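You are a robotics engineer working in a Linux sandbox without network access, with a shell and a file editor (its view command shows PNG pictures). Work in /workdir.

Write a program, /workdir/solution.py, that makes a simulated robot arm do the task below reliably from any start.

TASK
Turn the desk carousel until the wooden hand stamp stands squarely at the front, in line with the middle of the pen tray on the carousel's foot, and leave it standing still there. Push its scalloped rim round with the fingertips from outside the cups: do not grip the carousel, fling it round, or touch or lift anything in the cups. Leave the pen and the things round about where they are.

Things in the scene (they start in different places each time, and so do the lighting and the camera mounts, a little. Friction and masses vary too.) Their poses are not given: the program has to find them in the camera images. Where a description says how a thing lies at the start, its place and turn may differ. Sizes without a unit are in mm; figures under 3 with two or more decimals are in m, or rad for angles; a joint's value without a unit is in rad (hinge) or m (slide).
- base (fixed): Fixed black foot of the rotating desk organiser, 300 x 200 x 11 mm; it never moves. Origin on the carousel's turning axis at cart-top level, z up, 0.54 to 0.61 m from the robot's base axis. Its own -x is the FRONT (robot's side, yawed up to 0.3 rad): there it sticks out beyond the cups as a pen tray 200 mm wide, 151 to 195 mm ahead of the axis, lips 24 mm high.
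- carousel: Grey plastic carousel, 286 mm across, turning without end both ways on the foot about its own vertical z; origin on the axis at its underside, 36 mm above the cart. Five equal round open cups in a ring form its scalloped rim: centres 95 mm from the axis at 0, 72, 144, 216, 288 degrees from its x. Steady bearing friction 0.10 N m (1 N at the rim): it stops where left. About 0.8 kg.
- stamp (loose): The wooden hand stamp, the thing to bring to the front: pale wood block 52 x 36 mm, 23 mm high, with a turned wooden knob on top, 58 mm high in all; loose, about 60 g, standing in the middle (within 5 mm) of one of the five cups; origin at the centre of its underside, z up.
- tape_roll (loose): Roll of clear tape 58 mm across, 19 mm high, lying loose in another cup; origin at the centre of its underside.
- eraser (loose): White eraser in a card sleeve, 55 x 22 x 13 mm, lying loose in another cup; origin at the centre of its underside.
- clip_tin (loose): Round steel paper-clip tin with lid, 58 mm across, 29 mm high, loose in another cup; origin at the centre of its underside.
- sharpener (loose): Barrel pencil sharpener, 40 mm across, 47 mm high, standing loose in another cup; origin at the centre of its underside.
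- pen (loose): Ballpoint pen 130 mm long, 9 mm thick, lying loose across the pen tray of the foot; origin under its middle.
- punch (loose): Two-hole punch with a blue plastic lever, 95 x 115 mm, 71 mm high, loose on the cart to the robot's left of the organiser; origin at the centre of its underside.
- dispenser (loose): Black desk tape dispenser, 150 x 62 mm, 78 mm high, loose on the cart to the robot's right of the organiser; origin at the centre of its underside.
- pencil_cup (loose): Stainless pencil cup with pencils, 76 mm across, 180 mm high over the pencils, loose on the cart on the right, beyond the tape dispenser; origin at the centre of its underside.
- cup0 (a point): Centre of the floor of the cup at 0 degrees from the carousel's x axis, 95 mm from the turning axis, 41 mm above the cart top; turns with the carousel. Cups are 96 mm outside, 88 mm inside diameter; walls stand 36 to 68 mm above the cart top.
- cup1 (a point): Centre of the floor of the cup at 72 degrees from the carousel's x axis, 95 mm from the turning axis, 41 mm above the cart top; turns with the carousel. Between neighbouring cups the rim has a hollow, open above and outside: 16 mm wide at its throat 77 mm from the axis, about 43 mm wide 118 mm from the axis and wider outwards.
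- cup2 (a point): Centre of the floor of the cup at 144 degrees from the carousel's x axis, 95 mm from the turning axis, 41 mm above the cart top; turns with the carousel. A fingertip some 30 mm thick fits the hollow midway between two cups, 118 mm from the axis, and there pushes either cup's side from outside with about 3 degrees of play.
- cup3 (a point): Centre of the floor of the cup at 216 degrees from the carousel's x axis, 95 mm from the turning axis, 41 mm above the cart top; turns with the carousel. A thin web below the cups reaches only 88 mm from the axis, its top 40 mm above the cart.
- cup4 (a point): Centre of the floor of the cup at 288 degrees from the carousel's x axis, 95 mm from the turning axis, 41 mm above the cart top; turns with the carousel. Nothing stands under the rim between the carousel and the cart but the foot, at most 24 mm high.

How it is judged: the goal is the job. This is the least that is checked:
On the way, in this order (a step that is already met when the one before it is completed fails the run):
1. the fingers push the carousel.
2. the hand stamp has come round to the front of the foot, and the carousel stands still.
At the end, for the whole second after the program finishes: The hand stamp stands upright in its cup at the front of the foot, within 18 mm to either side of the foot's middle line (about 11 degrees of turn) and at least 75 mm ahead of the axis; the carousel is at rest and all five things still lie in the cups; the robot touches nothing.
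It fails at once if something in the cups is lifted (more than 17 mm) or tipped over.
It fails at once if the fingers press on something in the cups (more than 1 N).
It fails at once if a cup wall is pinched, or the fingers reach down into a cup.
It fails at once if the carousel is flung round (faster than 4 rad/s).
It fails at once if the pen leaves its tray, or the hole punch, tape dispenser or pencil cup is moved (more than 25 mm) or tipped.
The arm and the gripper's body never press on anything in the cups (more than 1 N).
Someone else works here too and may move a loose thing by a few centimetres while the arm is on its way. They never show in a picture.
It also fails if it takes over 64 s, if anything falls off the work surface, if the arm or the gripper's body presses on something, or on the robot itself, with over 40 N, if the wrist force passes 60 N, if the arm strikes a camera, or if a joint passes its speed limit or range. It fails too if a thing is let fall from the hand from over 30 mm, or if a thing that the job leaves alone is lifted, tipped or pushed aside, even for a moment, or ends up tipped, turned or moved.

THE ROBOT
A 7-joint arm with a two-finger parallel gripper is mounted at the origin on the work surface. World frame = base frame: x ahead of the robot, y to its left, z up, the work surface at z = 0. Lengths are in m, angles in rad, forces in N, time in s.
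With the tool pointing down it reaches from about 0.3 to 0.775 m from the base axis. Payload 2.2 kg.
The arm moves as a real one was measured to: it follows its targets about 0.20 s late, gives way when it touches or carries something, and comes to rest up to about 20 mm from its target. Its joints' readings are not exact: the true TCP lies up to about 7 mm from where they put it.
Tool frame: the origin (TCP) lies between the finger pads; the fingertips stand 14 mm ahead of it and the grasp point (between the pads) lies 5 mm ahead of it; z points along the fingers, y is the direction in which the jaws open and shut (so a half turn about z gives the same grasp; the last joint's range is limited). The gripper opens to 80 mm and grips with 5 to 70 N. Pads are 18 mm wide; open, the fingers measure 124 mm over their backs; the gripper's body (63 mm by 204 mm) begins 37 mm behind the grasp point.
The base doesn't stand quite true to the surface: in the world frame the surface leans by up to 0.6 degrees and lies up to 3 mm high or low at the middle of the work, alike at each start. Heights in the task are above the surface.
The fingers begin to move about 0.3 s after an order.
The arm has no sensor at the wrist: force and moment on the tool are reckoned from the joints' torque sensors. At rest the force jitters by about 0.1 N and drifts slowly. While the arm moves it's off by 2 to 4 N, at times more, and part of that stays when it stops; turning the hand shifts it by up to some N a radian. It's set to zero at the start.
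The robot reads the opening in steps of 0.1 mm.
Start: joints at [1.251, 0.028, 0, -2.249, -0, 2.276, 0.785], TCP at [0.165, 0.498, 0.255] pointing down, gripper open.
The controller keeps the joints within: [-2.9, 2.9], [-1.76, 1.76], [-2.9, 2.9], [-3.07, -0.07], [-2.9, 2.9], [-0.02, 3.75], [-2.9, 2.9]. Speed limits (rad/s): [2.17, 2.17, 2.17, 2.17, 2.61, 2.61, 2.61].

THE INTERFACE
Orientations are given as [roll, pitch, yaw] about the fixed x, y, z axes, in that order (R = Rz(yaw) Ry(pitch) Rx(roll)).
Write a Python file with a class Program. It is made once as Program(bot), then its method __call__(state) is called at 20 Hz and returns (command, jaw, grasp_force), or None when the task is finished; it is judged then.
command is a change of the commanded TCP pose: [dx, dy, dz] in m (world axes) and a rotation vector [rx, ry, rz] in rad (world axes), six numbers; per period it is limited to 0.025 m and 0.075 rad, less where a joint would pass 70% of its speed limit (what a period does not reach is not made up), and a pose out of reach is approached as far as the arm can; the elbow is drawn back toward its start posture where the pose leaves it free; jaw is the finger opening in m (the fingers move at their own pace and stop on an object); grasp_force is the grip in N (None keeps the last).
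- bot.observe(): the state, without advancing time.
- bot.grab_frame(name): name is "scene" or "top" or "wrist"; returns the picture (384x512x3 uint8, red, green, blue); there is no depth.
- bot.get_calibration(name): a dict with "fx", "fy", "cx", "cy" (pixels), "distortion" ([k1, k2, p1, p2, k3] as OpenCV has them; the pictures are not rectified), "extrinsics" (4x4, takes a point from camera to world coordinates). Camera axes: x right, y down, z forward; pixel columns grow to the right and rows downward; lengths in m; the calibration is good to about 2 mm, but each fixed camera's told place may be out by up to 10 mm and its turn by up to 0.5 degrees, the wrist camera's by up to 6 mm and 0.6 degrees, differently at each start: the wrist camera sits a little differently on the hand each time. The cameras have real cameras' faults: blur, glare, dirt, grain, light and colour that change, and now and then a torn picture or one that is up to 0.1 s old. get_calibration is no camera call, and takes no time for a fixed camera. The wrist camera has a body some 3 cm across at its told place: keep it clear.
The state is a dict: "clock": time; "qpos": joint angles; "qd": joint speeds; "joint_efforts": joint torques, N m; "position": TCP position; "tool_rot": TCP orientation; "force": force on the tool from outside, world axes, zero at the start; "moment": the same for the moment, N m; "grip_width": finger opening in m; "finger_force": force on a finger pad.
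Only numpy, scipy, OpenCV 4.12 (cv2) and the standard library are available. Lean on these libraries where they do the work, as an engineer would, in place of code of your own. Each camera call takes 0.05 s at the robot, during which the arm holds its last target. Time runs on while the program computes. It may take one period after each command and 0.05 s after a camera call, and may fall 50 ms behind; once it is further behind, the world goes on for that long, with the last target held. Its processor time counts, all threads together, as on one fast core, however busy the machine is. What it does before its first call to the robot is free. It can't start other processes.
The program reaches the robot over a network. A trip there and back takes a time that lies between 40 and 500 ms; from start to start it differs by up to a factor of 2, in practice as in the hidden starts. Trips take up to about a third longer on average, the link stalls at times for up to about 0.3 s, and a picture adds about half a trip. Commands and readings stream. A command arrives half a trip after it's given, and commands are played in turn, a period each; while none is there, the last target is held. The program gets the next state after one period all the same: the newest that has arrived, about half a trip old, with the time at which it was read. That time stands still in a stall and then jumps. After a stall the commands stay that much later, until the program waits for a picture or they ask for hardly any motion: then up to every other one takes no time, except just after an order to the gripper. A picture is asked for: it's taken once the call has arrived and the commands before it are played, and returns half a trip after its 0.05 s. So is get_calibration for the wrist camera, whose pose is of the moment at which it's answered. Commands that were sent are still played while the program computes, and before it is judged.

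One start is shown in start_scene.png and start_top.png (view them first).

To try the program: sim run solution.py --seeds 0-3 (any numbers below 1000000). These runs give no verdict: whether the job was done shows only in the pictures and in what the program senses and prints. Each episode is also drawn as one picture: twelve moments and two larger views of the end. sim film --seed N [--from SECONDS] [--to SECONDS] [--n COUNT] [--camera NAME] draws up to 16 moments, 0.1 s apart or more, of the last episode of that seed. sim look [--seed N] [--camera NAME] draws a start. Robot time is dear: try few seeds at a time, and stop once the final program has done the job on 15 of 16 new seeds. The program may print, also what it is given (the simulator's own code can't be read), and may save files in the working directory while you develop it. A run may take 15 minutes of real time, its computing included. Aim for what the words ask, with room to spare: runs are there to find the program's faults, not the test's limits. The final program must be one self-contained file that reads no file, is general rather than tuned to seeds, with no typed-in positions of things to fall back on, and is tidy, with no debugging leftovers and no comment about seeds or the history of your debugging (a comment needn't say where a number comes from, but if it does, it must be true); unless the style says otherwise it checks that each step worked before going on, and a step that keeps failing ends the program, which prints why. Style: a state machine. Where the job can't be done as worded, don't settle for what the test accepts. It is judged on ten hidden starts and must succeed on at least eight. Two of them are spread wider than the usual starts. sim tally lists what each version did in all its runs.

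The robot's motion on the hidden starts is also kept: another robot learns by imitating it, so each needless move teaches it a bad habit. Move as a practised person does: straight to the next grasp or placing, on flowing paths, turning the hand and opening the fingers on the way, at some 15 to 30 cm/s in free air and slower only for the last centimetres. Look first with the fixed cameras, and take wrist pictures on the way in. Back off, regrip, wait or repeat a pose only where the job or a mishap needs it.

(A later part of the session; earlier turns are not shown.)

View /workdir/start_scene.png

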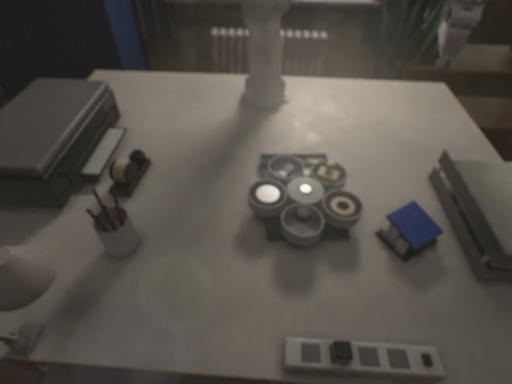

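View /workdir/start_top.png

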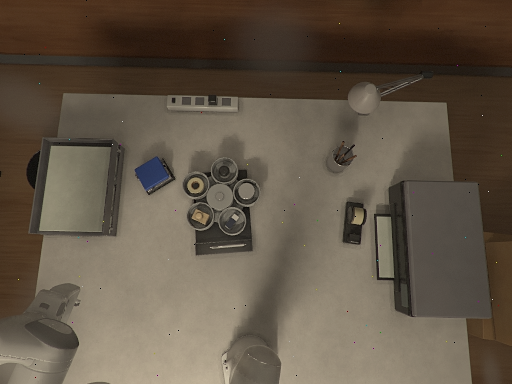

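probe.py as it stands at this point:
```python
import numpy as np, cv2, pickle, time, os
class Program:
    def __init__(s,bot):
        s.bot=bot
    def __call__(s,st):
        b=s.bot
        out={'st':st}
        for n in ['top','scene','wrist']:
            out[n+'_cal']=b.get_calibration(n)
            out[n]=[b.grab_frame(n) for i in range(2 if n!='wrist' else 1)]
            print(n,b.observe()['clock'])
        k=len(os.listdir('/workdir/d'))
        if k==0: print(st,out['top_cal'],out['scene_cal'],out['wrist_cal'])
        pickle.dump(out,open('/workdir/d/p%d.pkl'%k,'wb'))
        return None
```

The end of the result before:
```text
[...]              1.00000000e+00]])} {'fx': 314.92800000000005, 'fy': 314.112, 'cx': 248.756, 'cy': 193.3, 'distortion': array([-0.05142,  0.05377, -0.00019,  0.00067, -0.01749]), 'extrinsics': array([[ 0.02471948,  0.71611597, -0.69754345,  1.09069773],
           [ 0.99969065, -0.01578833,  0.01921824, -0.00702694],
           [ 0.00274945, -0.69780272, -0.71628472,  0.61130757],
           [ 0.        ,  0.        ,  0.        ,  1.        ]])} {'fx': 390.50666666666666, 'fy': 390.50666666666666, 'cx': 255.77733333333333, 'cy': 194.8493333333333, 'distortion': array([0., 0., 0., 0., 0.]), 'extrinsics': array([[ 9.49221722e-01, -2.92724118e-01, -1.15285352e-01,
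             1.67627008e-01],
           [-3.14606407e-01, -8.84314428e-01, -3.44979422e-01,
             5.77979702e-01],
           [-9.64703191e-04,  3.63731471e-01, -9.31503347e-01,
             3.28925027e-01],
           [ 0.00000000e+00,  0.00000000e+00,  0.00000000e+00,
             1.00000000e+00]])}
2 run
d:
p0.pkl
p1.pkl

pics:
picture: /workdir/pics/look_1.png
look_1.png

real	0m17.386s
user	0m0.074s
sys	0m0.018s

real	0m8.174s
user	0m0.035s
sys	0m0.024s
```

```bash
cd /workdir; sed -i "s/k=len(os.listdir('\/workdir\/d'))/k=int(abs(out['top_cal']['extrinsics'][0,3])*1e7)/" probe.py; sim run probe.py --seeds 2-11 | grep -E "seed|wrist [0-9]"; ls d; python3 -c "
import cv2;print(cv2.imread('pics/look_1.png').shape)"
cat > v.py <<'E'
import pickle,glob,cv2,numpy as np
fs=sorted(glob.glob('d/*.pkl'))
for cam in ['top','scene']:
    ims=[pickle.load(open(f,'rb'))[cam][0][...,::-1] for f in fs]
    cv2.imwrite(f'pics/all_{cam}.png',np.vstack([np.hstack(ims[i:i+4]) for i in range(0,12,4)]))
E
python3 v.py
```

View /workdir/pics/all_top.png

View /workdir/pics/all_scene.png

```text
seed 2: ran (3.87 s)
    wrist 2.425
seed 3: ran (3.06 s)
    wrist 1.675
seed 4: ran (3.03 s)
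    wrist 1.6333
seed 5: ran (3.65 s)
    wrist 2.225
seed 6: ran (3.29 s)
    wrist 1.9
seed 7: ran (3.02 s)
    wrist 1.65
seed 8: ran (3.08 s)
    wrist 1.7083
seed 9: ran (3.62 s)
    wrist 2.2167
seed 10: ran (3.67 s)
    wrist 2.2333
seed 11: ran (3.65 s)
    wrist 2.2417
p0.pkl
p1.pkl
p3163240.pkl
p3224949.pkl
p3275299.pkl
p3325910.pkl
p3355958.pkl
p3356192.pkl
p3481605.pkl
p3545469.pkl
p3580160.pkl
p3598536.pkl
(384, 512, 3)
```

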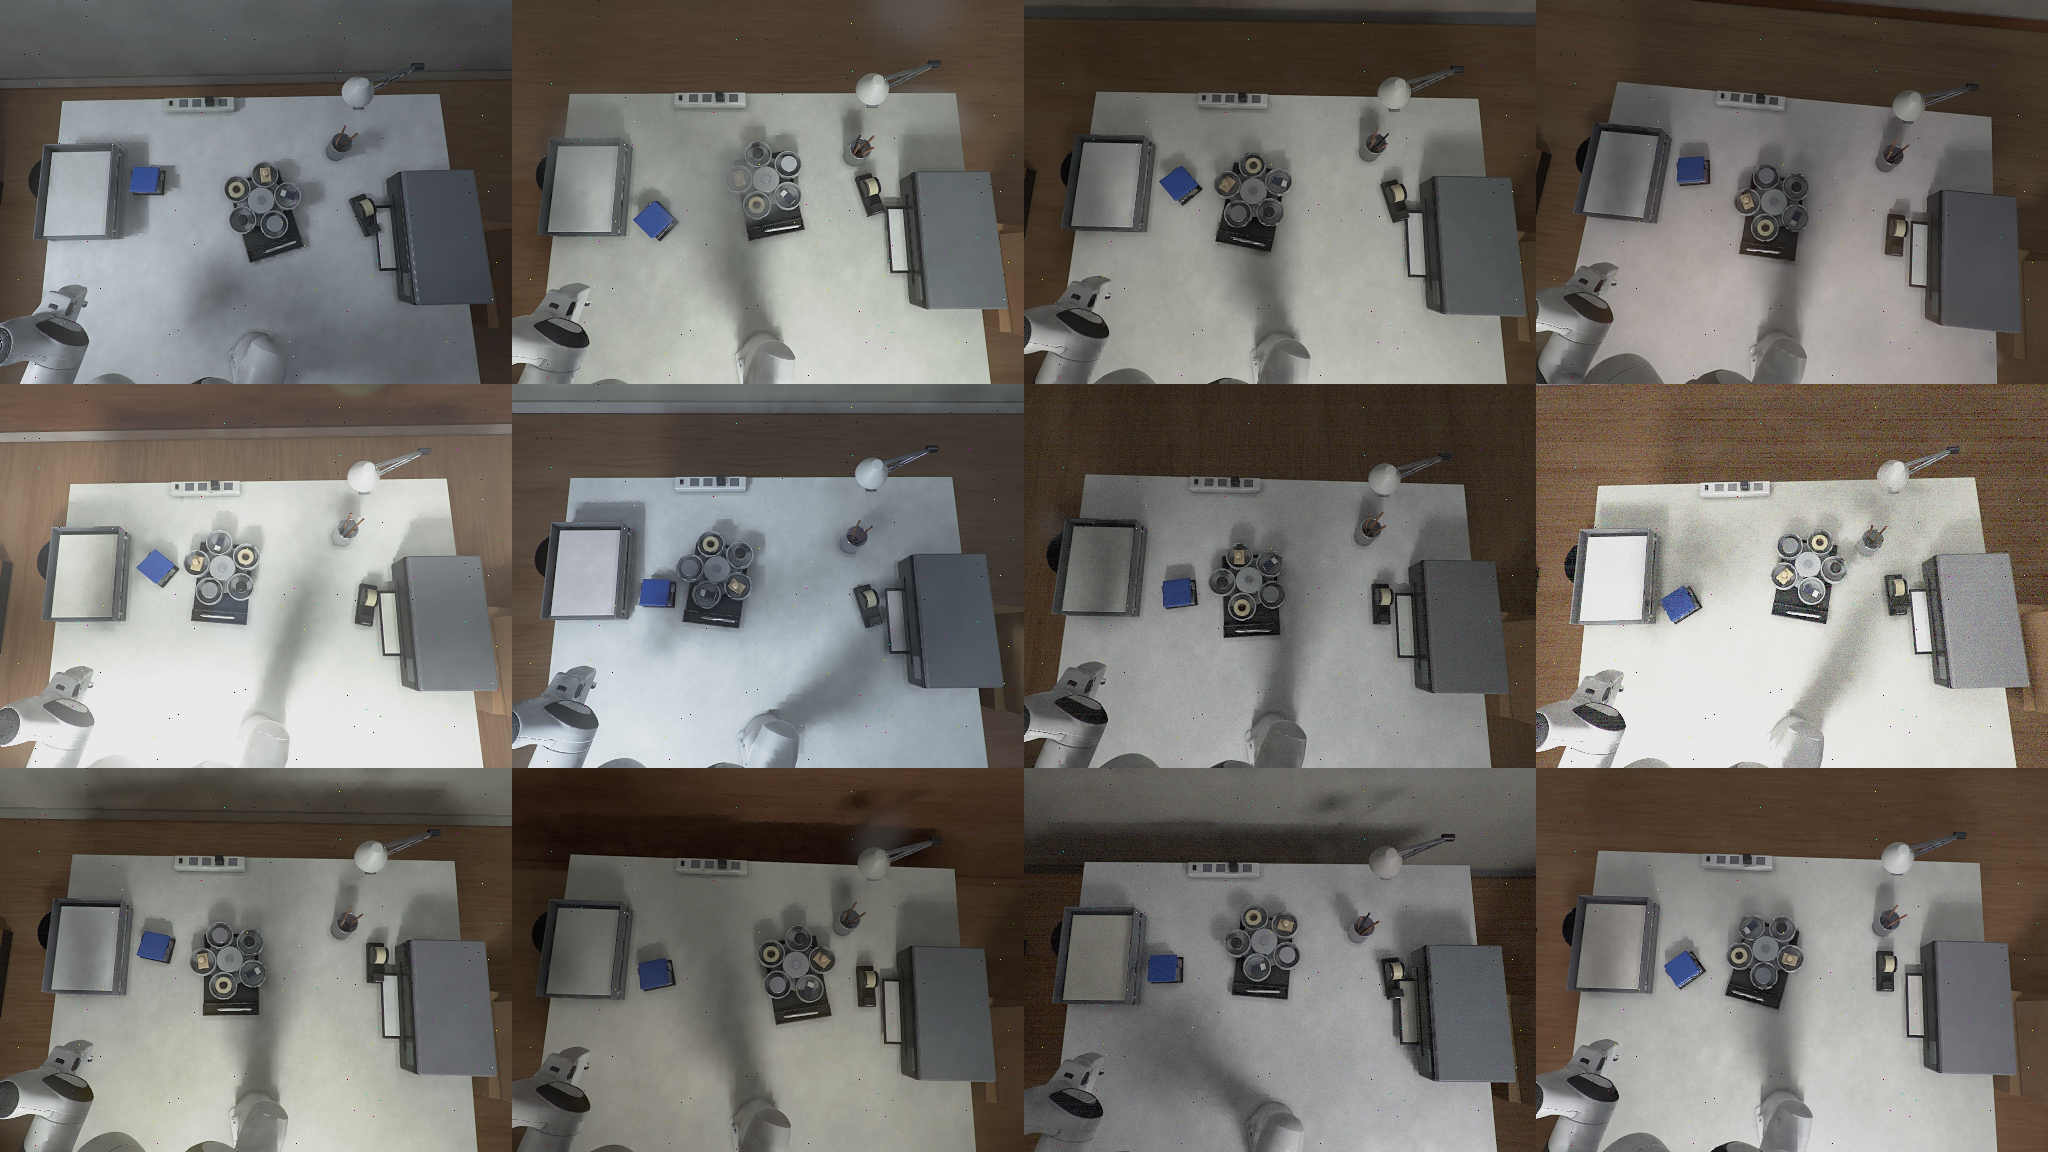

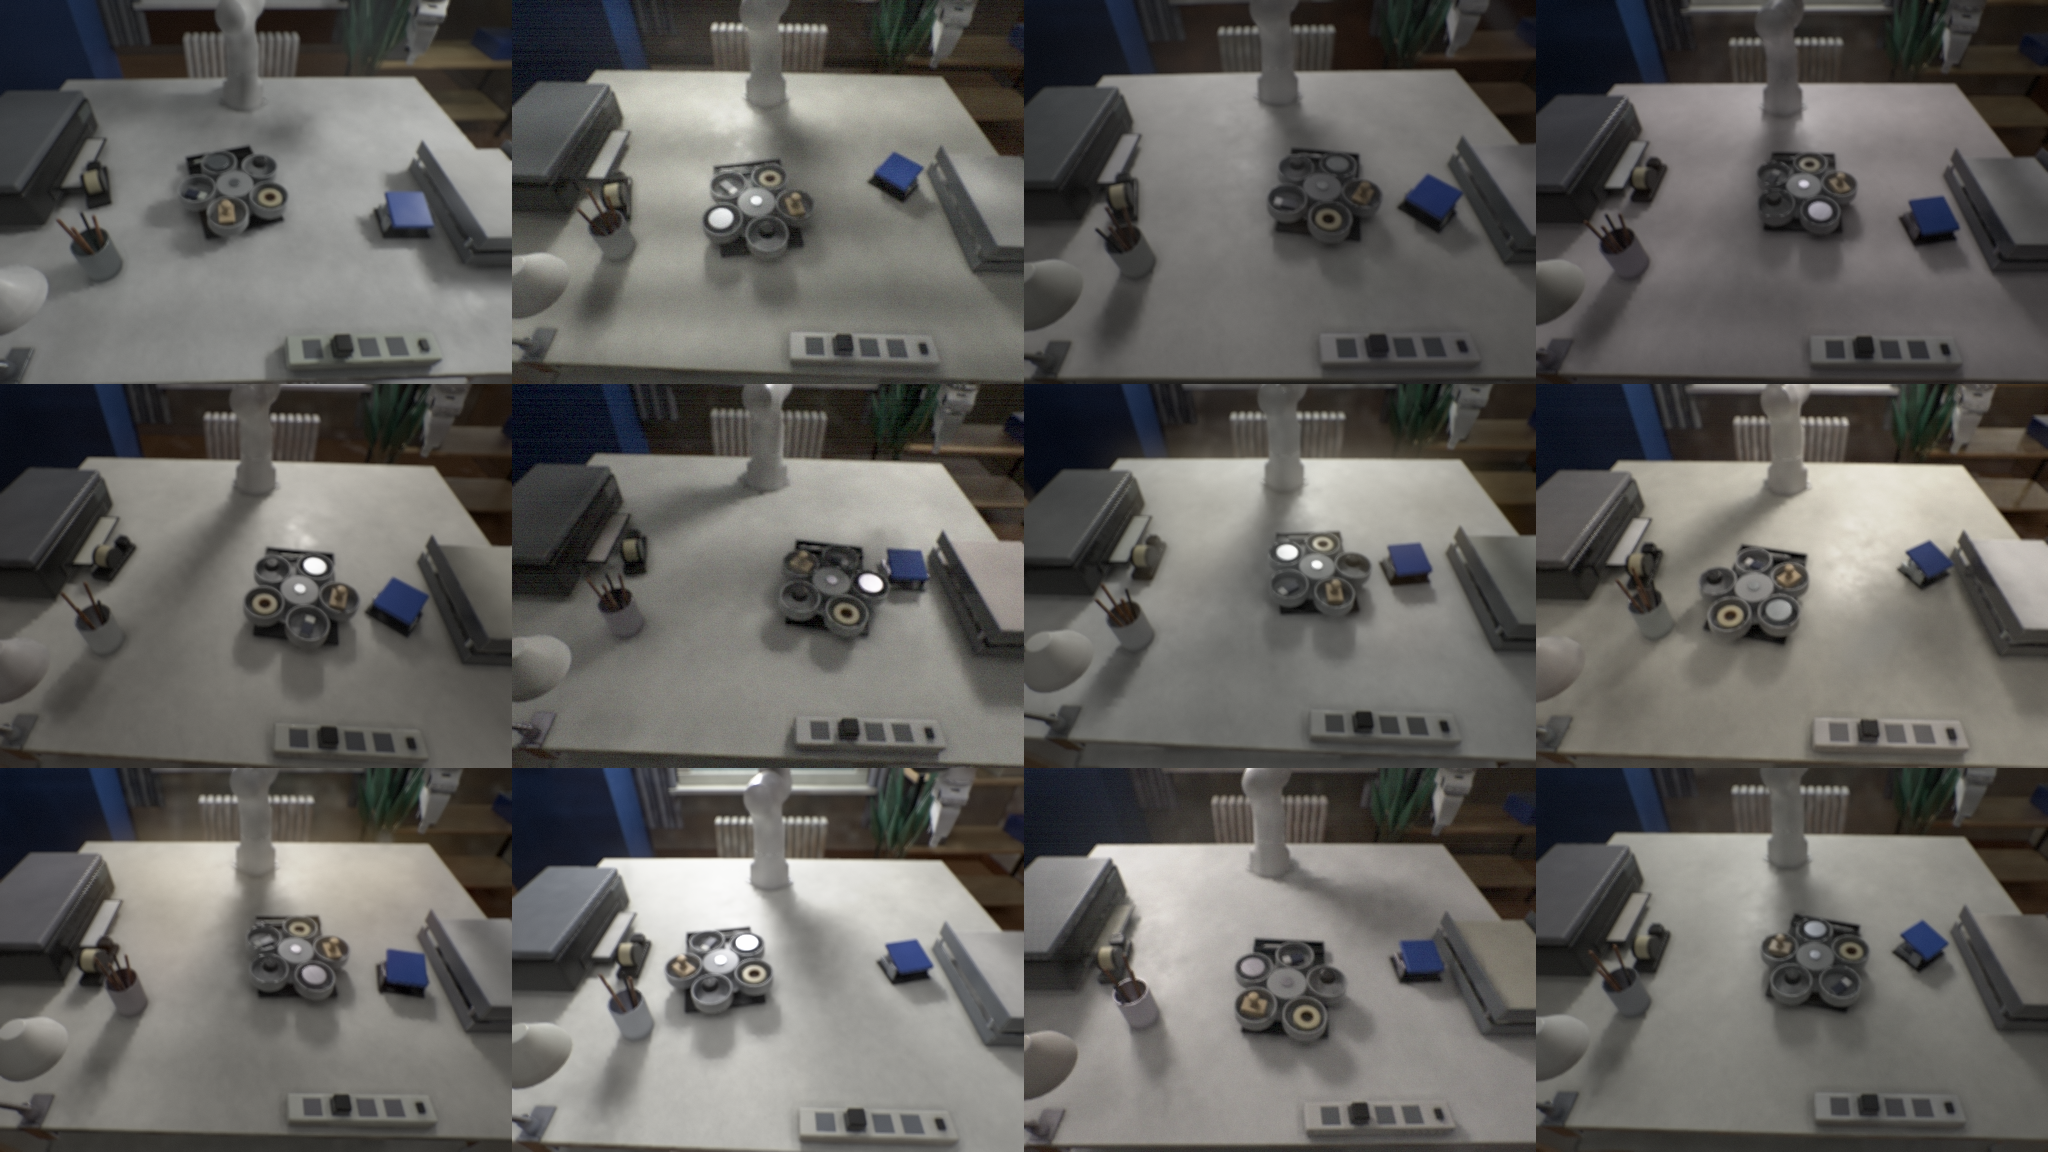

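```bash
cd /workdir; cat > v.py <<'E'
import pickle,glob,cv2,numpy as np
fs=sorted(glob.glob('d/*.pkl'))
def ortho(img,cal,c,z,half=0.24,res=0.001):
    n=int(2*half/res); g=(np.arange(n)-n/2+.5)*res
    X=c[0]-g[:,None]+0*g[None]; Y=c[1]-g[None]+0*g[:,None]
    P=np.stack([X,Y,0*X+z],-1).reshape(-1,3)
    T=np.linalg.inv(cal['extrinsics']); Q=P@T[:3,:3].T+T[:3,3]
    K=np.array([[cal['fx'],0,cal['cx']],[0,cal['fy'],cal['cy']],[0,0,1]])
    uv=cv2.projectPoints(Q,np.zeros(3),np.zeros(3),K,cal['distortion'])[0].reshape(n,n,2).astype(np.float32)
    return cv2.remap(img,uv[...,0],uv[...,1],cv2.INTER_CUBIC)
if __name__=='__main__':
  for cam in ['top','scene']:
    ims=[]
    for f in fs:
        d=pickle.load(open(f,'rb'))
        ims.append(ortho(d[cam][0][...,::-1].copy(),d[cam+'_cal'],(0.55,0),0.068,0.25))
    cv2.imwrite(f'pics/all_{cam}.png',np.vstack([np.hstack(ims[i:i+4]) for i in range(0,12,4)]))
  cv2.imwrite('pics/w.png',np.hstack([pickle.load(open(f,'rb'))['wrist'][0][...,::-1] for f in fs[:2]]))
E
python3 v.py
```

View /workdir/pics/all_top.png

View /workdir/pics/w.png

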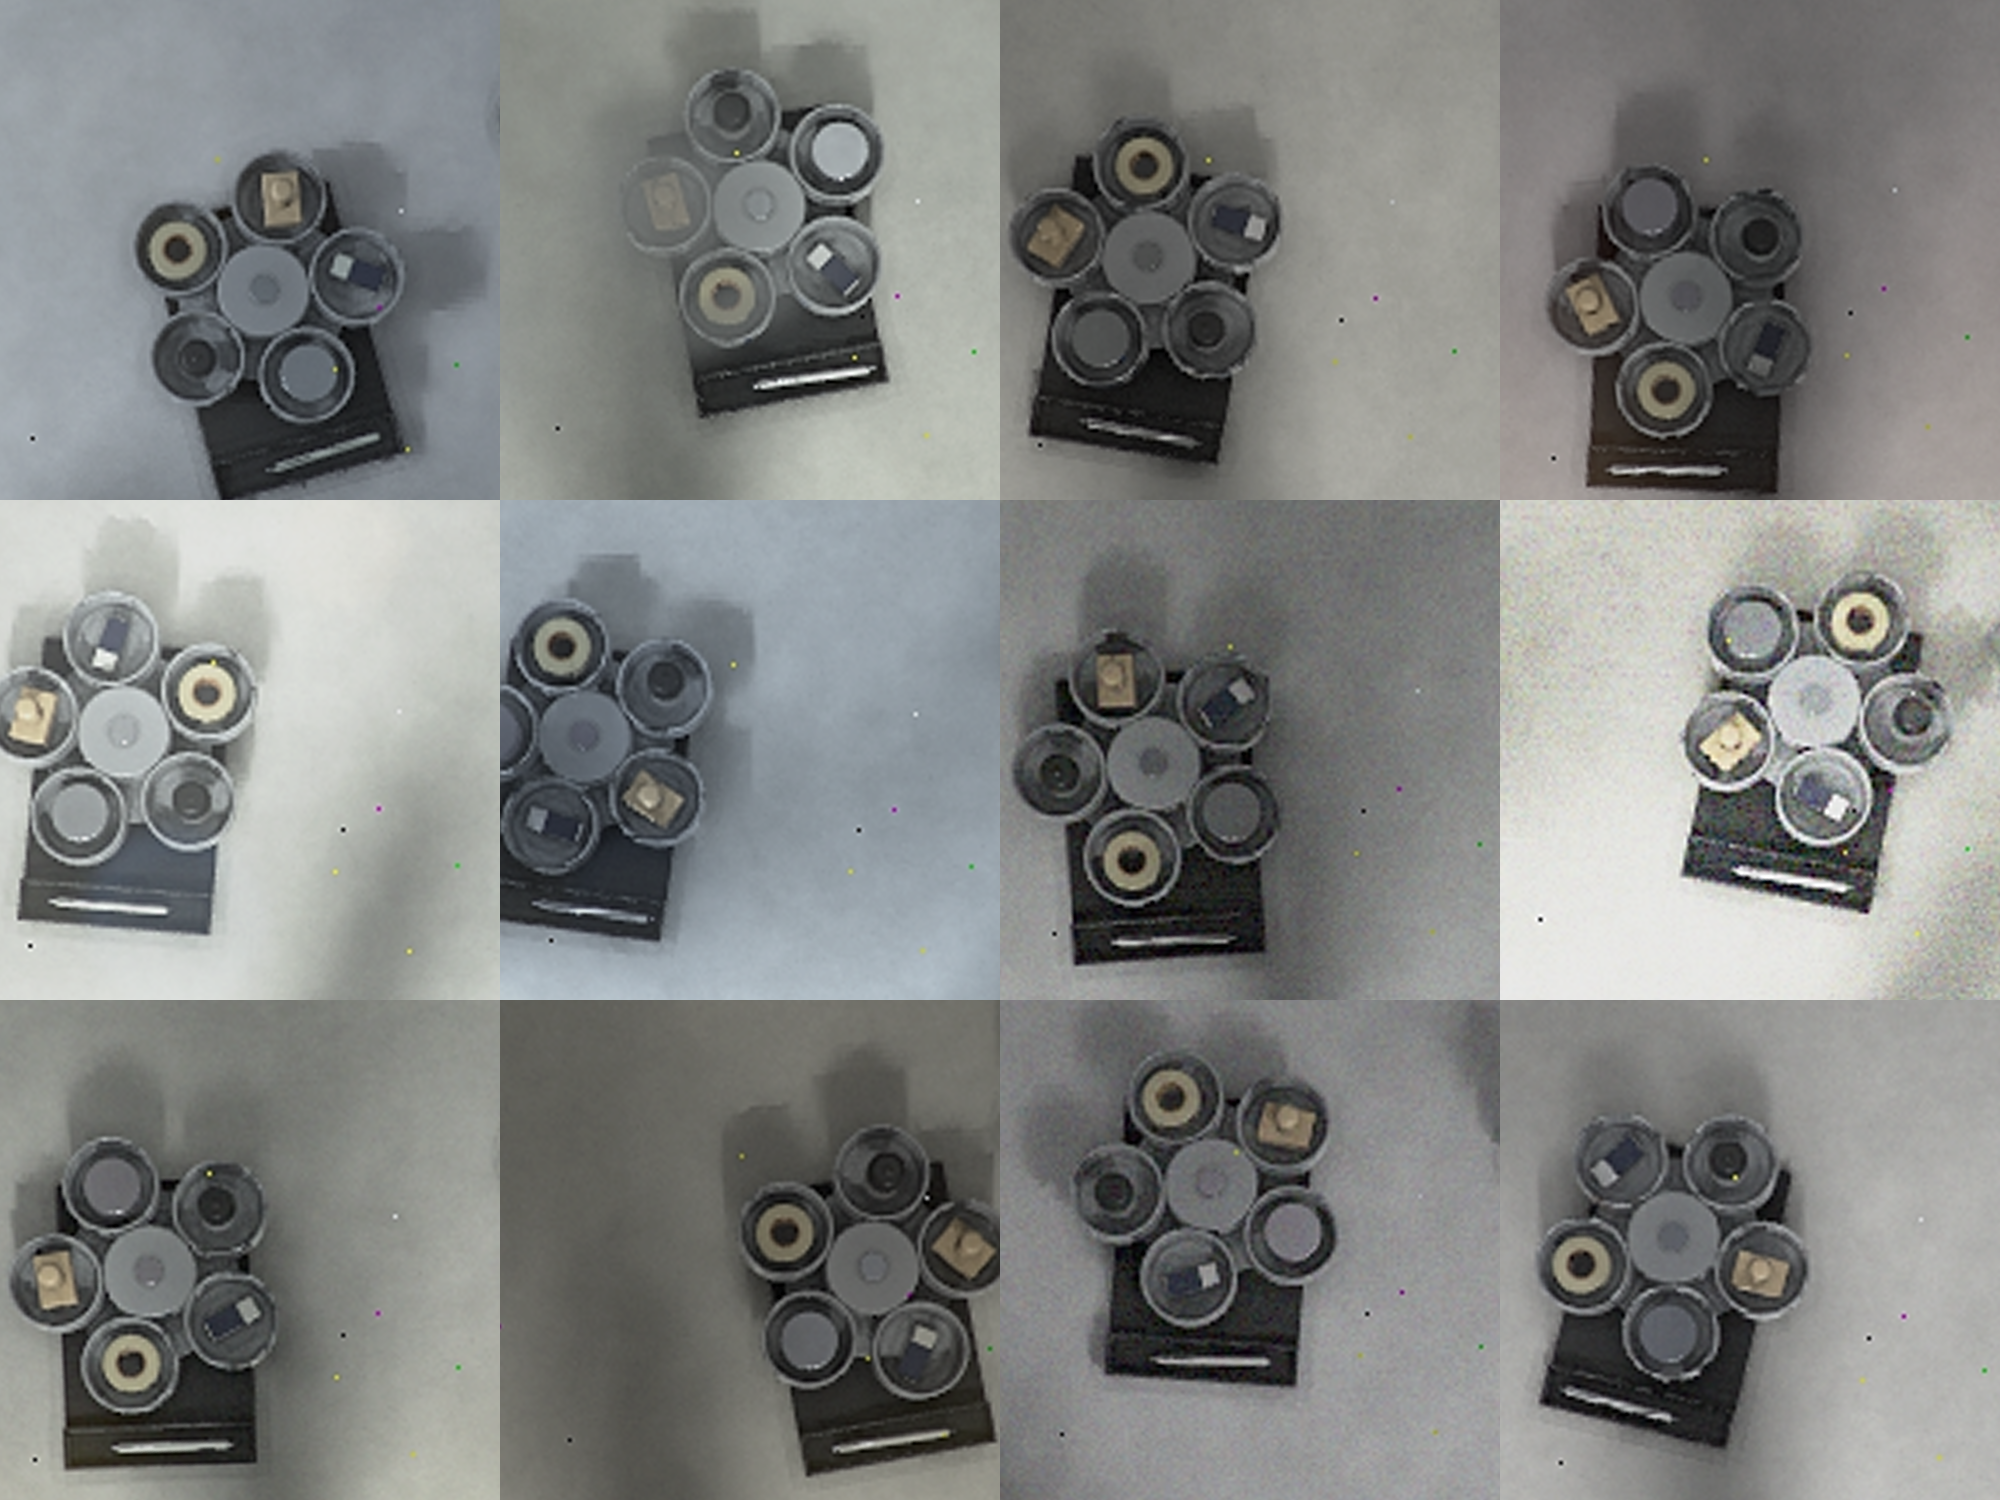

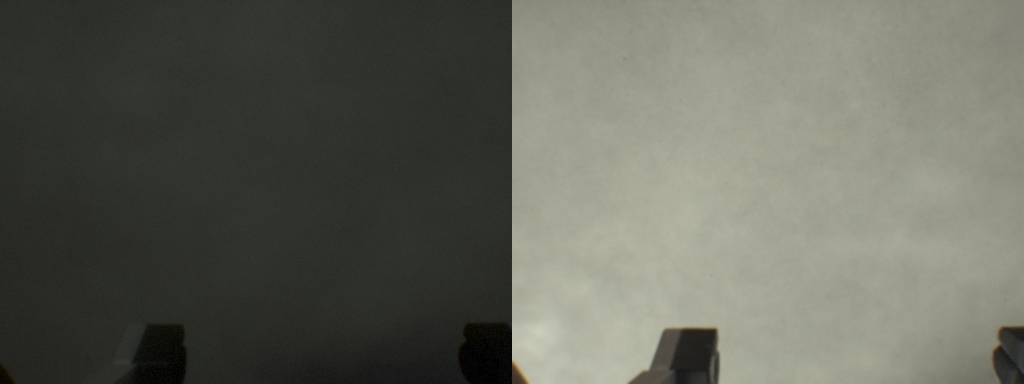

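```bash
cd /workdir; cat > vis.py <<'E'
import cv2
import numpy as np
from scipy.ndimage import gaussian_filter1d
from scipy.optimize import least_squares

PITCH = 2 * np.pi / 5
RING_R = 0.095
RIM_R = 0.046
RIM_Z = 0.068
TRAY_FRONT, TRAY_BACK, TRAY_HALF, LIP_Z, PLATE_Z = 0.195, 0.151, 0.100, 0.024, 0.011


def unit(angle):
    return np.stack([np.cos(angle), np.sin(angle)], -1)


def wrap(angle, period=2 * np.pi):
    return (angle + period / 2) % period - period / 2


def lift(xy, z):
    return np.concatenate([xy, np.broadcast_to(z, xy.shape[:-1])[..., None]], -1)


def cup_centres(axis, turn):
    return axis[:2] + RING_R * unit(turn + PITCH * np.arange(5))


class View:
    """One picture with its calibration, sampled at world points."""

    def __init__(self, picture, calibration):
        self.cal = calibration
        self.pose = np.asarray(calibration["extrinsics"])
        self.eye = self.pose[:3, 3]
        median = cv2.medianBlur(picture, 3)
        speck = cv2.absdiff(picture, median).max(2, keepdims=True) > 70
        self.colour = np.where(speck, median, picture).astype(np.float32)
        self.shade = np.log(self.colour.mean(2) + 15)

    def project(self, points):
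        c = self.cal
        k1, k2, p1, p2, k3 = c["distortion"]
        q = (points - self.eye) @ self.pose[:3, :3]
        depth = np.maximum(q[..., 2], 1e-3)
        x, y = q[..., 0] / depth, q[..., 1] / depth
        r2 = x * x + y * y
        gain = 1 + r2 * (k1 + r2 * (k2 + r2 * k3))
        u = x * gain + 2 * p1 * x * y + p2 * (r2 + 2 * x * x)
        v = y * gain + 2 * p2 * x * y + p1 * (r2 + 2 * y * y)
        return np.stack([c["fx"] * u + c["cx"], c["fy"] * v + c["cy"]], -1)

    def sample(self, layer, points):
        uv = self.project(points).astype(np.float32)
        out = cv2.remap(layer, uv.reshape(-1, uv.shape[-2], 2), None, cv2.INTER_LINEAR,
                        borderMode=cv2.BORDER_CONSTANT, borderValue=(np.nan,) * 4)
        return out.reshape(points.shape[:-1] + layer.shape[2:])


def search_carousel(view, middle, half, step=0.002):
    """Coarse axis and turn (modulo one cup): five bright rings in a ring."""
    n = np.round((np.asarray(half) + RING_R + 0.06) / step).astype(int)
    gx, gy = np.meshgrid(np.arange(-n[0], n[0] + 1), np.arange(-n[1], n[1] + 1), indexing="ij")
    grid = middle[:2] + step * np.stack([gx, gy], -1)
    flat = view.sample(view.shade, lift(grid, RIM_Z))
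    ridge = cv2.GaussianBlur(flat, (0, 0), 0.0015 / step) - cv2.GaussianBlur(flat, (0, 0), 0.004 / step)
    ridge = np.clip(np.nan_to_num(ridge), -0.06, 0.06)
    k = np.arange(-round(0.055 / step), round(0.055 / step) + 1) * step
    ring = np.exp(-0.5 * ((np.hypot(k[:, None], k) - RIM_R) / 0.0015) ** 2).astype(np.float32)
    rings = cv2.filter2D(ridge, -1, ring / ring.sum())
    m = round((RING_R + 0.06) / step)
    h, w = rings.shape
    best = (-np.inf,)
    for turn in np.arange(0, PITCH, np.radians(1.5)):
        shifts = np.round(cup_centres(np.zeros(2), turn) / step).astype(int)
        total = sum(rings[m + i:h - m + i, m + j:w - m + j] for i, j in shifts)
        i, j = np.unravel_index(total.argmax(), total.shape)
        if total[i, j] > best[0]:
            best = (total[i, j], grid[m + i, m + j], turn)
    return np.append(best[1], RIM_Z), best[2]


def fit_carousel(view, axis, turn, free_height=False):
    around = unit(np.linspace(0, 2 * np.pi, 60, endpoint=False))
    step = 0.0005
    offsets = np.arange(-0.016, 0.0161, step)
    p = np.array([*axis, turn])
    for reach in (0.005, 0.003, 0.003):
        centres = cup_centres(p, p[3])[:, None, None]
        rays = lift(centres + around[:, None] * (RIM_R + offsets)[:, None], p[2])
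        profile = view.sample(view.shade, rays)
        ridge = gaussian_filter1d(profile, 0.0012 / step) - gaussian_filter1d(profile, 0.003 / step, truncate=3)
        inner = np.abs(offsets) <= reach + 1e-6
        ridge, rays = np.nan_to_num(ridge[..., inner], nan=-1), rays[:, :, inner]
        peak = ridge.argmax(-1)
        found = (ridge.max(-1) > 0.008) & (peak > 0) & (peak < inner.sum() - 1)
        cup, spoke = np.nonzero(found)
        if len(cup) < 20:
            return p[:3], p[3], 0.0, None
        sight = rays[cup, spoke, peak[found]] - view.eye
        def residual(q):
            z = q[2] if free_height else axis[2]
            hit = view.eye[:2] + sight[:, :2] * ((z - view.eye[2]) / sight[:, 2:])
            miss = np.linalg.norm(hit - cup_centres(q, q[3])[cup], axis=1) - RIM_R
            return np.append(miss, 0.1 * (q[2] - axis[2]))
        fit = least_squares(residual, p, loss="cauchy", f_scale=0.001, x_scale=[1, 1, 1, 10], max_nfev=15)
        p = fit.x
    return p[:3], p[3], np.mean(np.abs(fit.fun) < 0.0015) * len(cup) / found.size, sight + view.eye


def find_front(view, axis):
    """Yaw of the foot, from the dark outline of its pen tray against the cart."""
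    yaws = np.radians(np.arange(-35, 35, 0.2))
    ahead, left = unit(yaws)[:, None], unit(yaws + np.pi / 2)[:, None]
    across, along = np.linspace(-0.09, 0.09, 30)[:, None], np.linspace(0.125, 0.19, 15)[:, None]
    edges = [(-TRAY_FRONT * ahead + across * left, -ahead, LIP_Z),
             (-along * ahead + TRAY_HALF * left, left, PLATE_Z),
             (-along * ahead - TRAY_HALF * left, -left, PLATE_Z)]
    contrast = []
    for line, out, height in edges:
        line = line + axis[:2]
        z = np.where(((line - view.eye[:2]) * out).sum(-1) > 0, height, 0.0)
        contrast.append(np.mean([view.sample(view.shade, lift(line + d * out, z))
                                 - view.sample(view.shade, lift(line - d * out, z))
                                 for d in (0.002, 0.004, 0.006)], 0))
    score = gaussian_filter1d(np.nan_to_num(np.hstack(contrast)).mean(1), 2)
    return yaws[score.argmax()], score.max()


def wood_map(view, axis, turn):
    k = np.arange(-0.04, 0.0401, 0.002)
    patch = np.stack(np.meshgrid(k, k, indexing="ij"), -1)
    centres = cup_centres(axis, turn)
    rgb = view.sample(view.colour, lift(centres[:, None, None] + patch, axis[2]))
    rims = view.sample(view.colour, lift(centres[:, None] + RIM_R * unit(np.arange(60) * np.pi / 30), axis[2]))
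    grey = np.nanmean(rims, 1) + 5
    rgb = (rgb + 5) / grey[:, None, None]
    return rgb, patch
E
cat > t1.py <<'E'
import pickle,glob,time
from vis import *
from v import ortho
np.set_printoptions(precision=3,suppress=True,linewidth=200)
ims=[];ims2=[]
for f in sorted(glob.glob('d/*.pkl')):
    d=pickle.load(open(f,'rb'))
    for k in range(2):
        t=time.process_time()
        v=View(d['top'][k],d['top_cal'])
        a,th=search_carousel(v,np.array([0.56,0]),(0.12,0.3))
        a,th,q,pts=fit_carousel(v,a,th)
        psi,sc=find_front(v,a)
        s=View(d['scene'][k],d['scene_cal'])
        a2,th2=search_carousel(s,a,(0.035,0.035))
        a2,th2,q2,pts2=fit_carousel(s,a2,th2)
        th2=th+wrap(th2-th,PITCH)
        print(f[2:8],a*1000,'%.1f q%.2f psi %.1f %.2f'%(np.degrees(th),q,np.degrees(psi),sc),'| scene',(a2-a)*1000,'%.1f q%.2f'%(np.degrees(th2-th),q2),'t %.2f'%(time.process_time()-t))
    for vv,aa,tt in((v,a,th),(s,a2,th2)):
        rgb,patch=wood_map(vv,aa,tt); m=np.linalg.norm(patch,axis=-1)<0.02
        print('    R-G',(rgb[...,0]-rgb[...,1])[:,m].mean(1),'R-B',(rgb[...,0]-rgb[...,2])[:,m].mean(1))
    for cam,aa,tt,L,pp in(('top',a,th,ims,pts),('scene',a2,th2,ims2,pts2)):
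        o=ortho(d[cam][1][...,::-1].copy(),d[cam+'_cal'],aa,0.068,0.22)
        px=lambda p:(int(round(220-(p[1]-aa[1])*1000)),int(round(220-(p[0]-aa[0])*1000)))
        for p in pp: cv2.circle(o,px(p),1,(0,0,255),-1)
        cv2.line(o,px(aa),px(aa[:2]-0.21*unit(psi)),(0,255,0))
        L.append(o)
for n,L in(('top',ims),('scene',ims2)): cv2.imwrite(f'pics/all_{n}.png',np.vstack([np.hstack(L[i:i+4]) for i in range(0,12,4)]))
E
python3 t1.py
```

View /workdir/pics/all_top.png

View /workdir/pics/all_scene.png

```text
p0.pkl [509.533 -13.383  68.   ] 62.9 q0.89 psi 16.0 0.68 | scene [ 13.937 -13.883   0.   ] -0.1 q0.53 t 0.36
p0.pkl [509.532 -13.429  68.   ] 62.9 q0.89 psi 15.8 0.68 | scene [ 13.066 -14.297   0.   ] -0.2 q0.55 t 0.33
    R-G [ 0.064  0.005 -0.023 -0.014  0.112] R-B [ 0.176  0.009 -0.047 -0.05   0.288]
    R-G [ 0.091 -0.001 -0.028 -0.006  0.136] R-B [ 0.236  0.001 -0.048 -0.028  0.335]
p1.pkl [593.395  -9.476  68.   ] 16.5 q0.83 psi 11.0 0.74 | scene [-19.35   -0.948   0.   ] 0.1 q0.48 t 0.30
p1.pkl [593.396  -9.533  68.   ] 16.5 q0.83 psi 11.0 0.74 | scene [-18.737  -1.292   0.   ] 0.1 q0.52 t 0.29
    R-G [ 0.001  0.041  0.042 -0.006 -0.011] R-B [ 0.003  0.092  0.107 -0.031 -0.033]
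    R-G [0.004 0.111 0.102 0.003 0.007] R-B [ 0.009  0.258  0.199 -0.004 -0.024]
p31632 [542.269 101.506  68.   ] 4.7 q0.71 psi -9.6 0.79 | scene [-4.373  7.327  0.   ] -0.7 q0.52 t 0.29
p31632 [542.285 101.521  68.   ] 4.7 q0.73 psi -9.6 0.80 | scene [-4.502  7.219  0.   ] -0.7 q0.55 t 0.30
    R-G [ 0.062  0.112 -0.008  0.006 -0.007] R-B [ 0.186  0.289  0.002  0.009 -0.056]
    R-G [ 0.078  0.116 -0.023  0.004 -0.002] R-B [ 0.231  0.277 -0.018  0.011 -0.016]
p32249 [501.972  63.991  68.   ] 22.7 q0.77 psi -2.2 0.68 | scene [-5.103  0.913  0.   ] 0.3 q0.44 t 0.30
p32249 [501.973  64.009  68.   ] 22.7 q0.77 psi -2.2 0.67 | scene [-4.969  0.871  0.   ] 0.3 q0.43 t 0.30
    R-G [ 0.013  0.103  0.061 -0.005  0.002] R-B [-0.038  0.281  0.175 -0.043  0.005]
    R-G [ 0.033  0.087  0.049 -0.003  0.007] R-B [-0.074  0.224  0.146  0.001  0.019]
p32752 [567.72  126.744  68.   ] 7.6 q0.86 psi -4.8 0.60 | scene [ 5.669 -5.894  0.   ] -0.4 q0.62 t 0.28
p32752 [567.729 126.749  68.   ] 7.6 q0.85 psi -4.8 0.50 | scene [ 5.678 -6.012  0.   ] -0.2 q0.62 t 0.29
    R-G [-0.004  0.074 -0.009 -0.001  0.064] R-B [-0.047  0.214 -0.014  0.002  0.164]
    R-G [-0.004  0.1   -0.023  0.002  0.092] R-B [-0.016  0.236 -0.054  0.003  0.227]
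p33259 [563.644 165.983  68.   ] 14.1 q0.69 psi -8.0 0.68 | scene [-0.755 -1.602  0.   ] 0.4 q0.57 t 0.30
p33259 [563.647 165.999  68.   ] 14.1 q0.69 psi -8.0 0.68 | scene [-0.868 -1.92   0.   ] 0.7 q0.58 t 0.30
    R-G [0.063 0.011 0.    0.119 0.002] R-B [ 0.179 -0.025 -0.036  0.292  0.001]
    R-G [ 0.106  0.114 -0.001  0.104  0.009] R-B [ 0.25  -0.138  0.015  0.222  0.004]
p33559 [535.666  96.549  68.   ] 23.0 q0.73 psi 4.2 1.02 | scene [-11.104   3.553   0.   ] 0.1 q0.60 t 0.31
p33559 [535.791  96.619  68.   ] 23.0 q0.73 psi 4.2 0.99 | scene [-11.054   3.46    0.   ] 0.1 q0.59 t 0.31
    R-G [ 0.116  0.008  0.059 -0.004  0.002] R-B [ 0.305  0.006  0.17  -0.004 -0.057]
    R-G [ 0.116  0.026  0.045  0.014 -0.004] R-B [ 0.28   0.072  0.125 -0.02  -0.025]
p33561 [598.719 -64.436  68.   ] 41.6 q0.80 psi -11.2 0.80 | scene [-16.444   0.32    0.   ] 0.3 q0.67 t 0.30
p33561 [598.666 -64.441  68.   ] 41.6 q0.75 psi -11.2 0.82 | scene [-16.412   0.306   0.   ] 0.3 q0.66 t 0.29
    R-G [-0.026  0.068 -0.009  0.002  0.081] R-B [-0.045  0.232 -0.05   0.017  0.191]
    R-G [-0.035  0.122 -0.     0.007  0.102] R-B [-0.06   0.287 -0.023  0.013  0.269]
p34816 [527.598 100.686  68.   ] 24.1 q0.82 psi 2.2 0.84 | scene [1.572 6.429 0.   ] 0.0 q0.51 t 0.32
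p34816 [527.596 100.662  68.   ] 24.1 q0.84 psi 2.2 0.84 | scene [1.014 6.161 0.   ] -0.0 q0.52 t 0.32
    R-G [ 0.025  0.117  0.064 -0.006  0.005] R-B [-0.008  0.294  0.182 -0.046  0.01 ]
    R-G [ 0.034  0.097  0.049 -0.     0.01 ] R-B [-0.027  0.245  0.161 -0.011  0.011]
p35454 [ 531.839 -122.757   68.   ] 66.3 q0.86 psi 10.8 0.84 | scene [7.627 5.218 0.   ] -0.3 q0.60 t 0.30
p35454 [ 531.812 -122.723   68.   ] 66.3 q0.84 psi 10.8 0.84 | scene [7.152 4.885 0.   ] -0.3 q0.56 t 0.17
    R-G [ 0.066 -0.009 -0.002  0.118  0.009] R-B [ 0.174 -0.048 -0.019  0.298  0.013]
    R-G [0.066 0.005 0.002 0.088 0.006] R-B [ 0.168  0.024 -0.01   0.209  0.005]
p35801 [615.601  38.38   68.   ] 22.3 q0.81 psi -4.2 0.89 | scene [4.112 3.587 0.   ] -0.2 q0.67 t 0.16
p35801 [615.657  38.363  68.   ] 22.3 q0.82 psi -4.2 0.91 | scene [3.866 3.475 0.   ] -0.2 q0.61 t 0.16
    R-G [ 0.077  0.005 -0.009  0.028  0.12 ] R-B [ 0.211  0.017 -0.05  -0.009  0.312]
    R-G [ 0.082  0.016 -0.011  0.041  0.114] R-B [ 0.235  0.022 -0.057 -0.003  0.287]
p35985 [561.954  76.422  68.   ] 34.5 q0.82 psi -14.2 0.86 | scene [0.573 8.252 0.   ] -0.1 q0.63 t 0.16
p35985 [561.952  76.471  68.   ] 34.5 q0.80 psi -14.2 0.85 | scene [0.344 8.037 0.   ] -0.2 q0.62 t 0.16
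    R-G [-0.015  0.06  -0.011  0.102  0.006] R-B [-0.072  0.162 -0.059  0.254  0.013]
    R-G [ 0.     0.082 -0.031  0.081  0.004] R-B [-0.023  0.235 -0.128  0.197  0.007]
```

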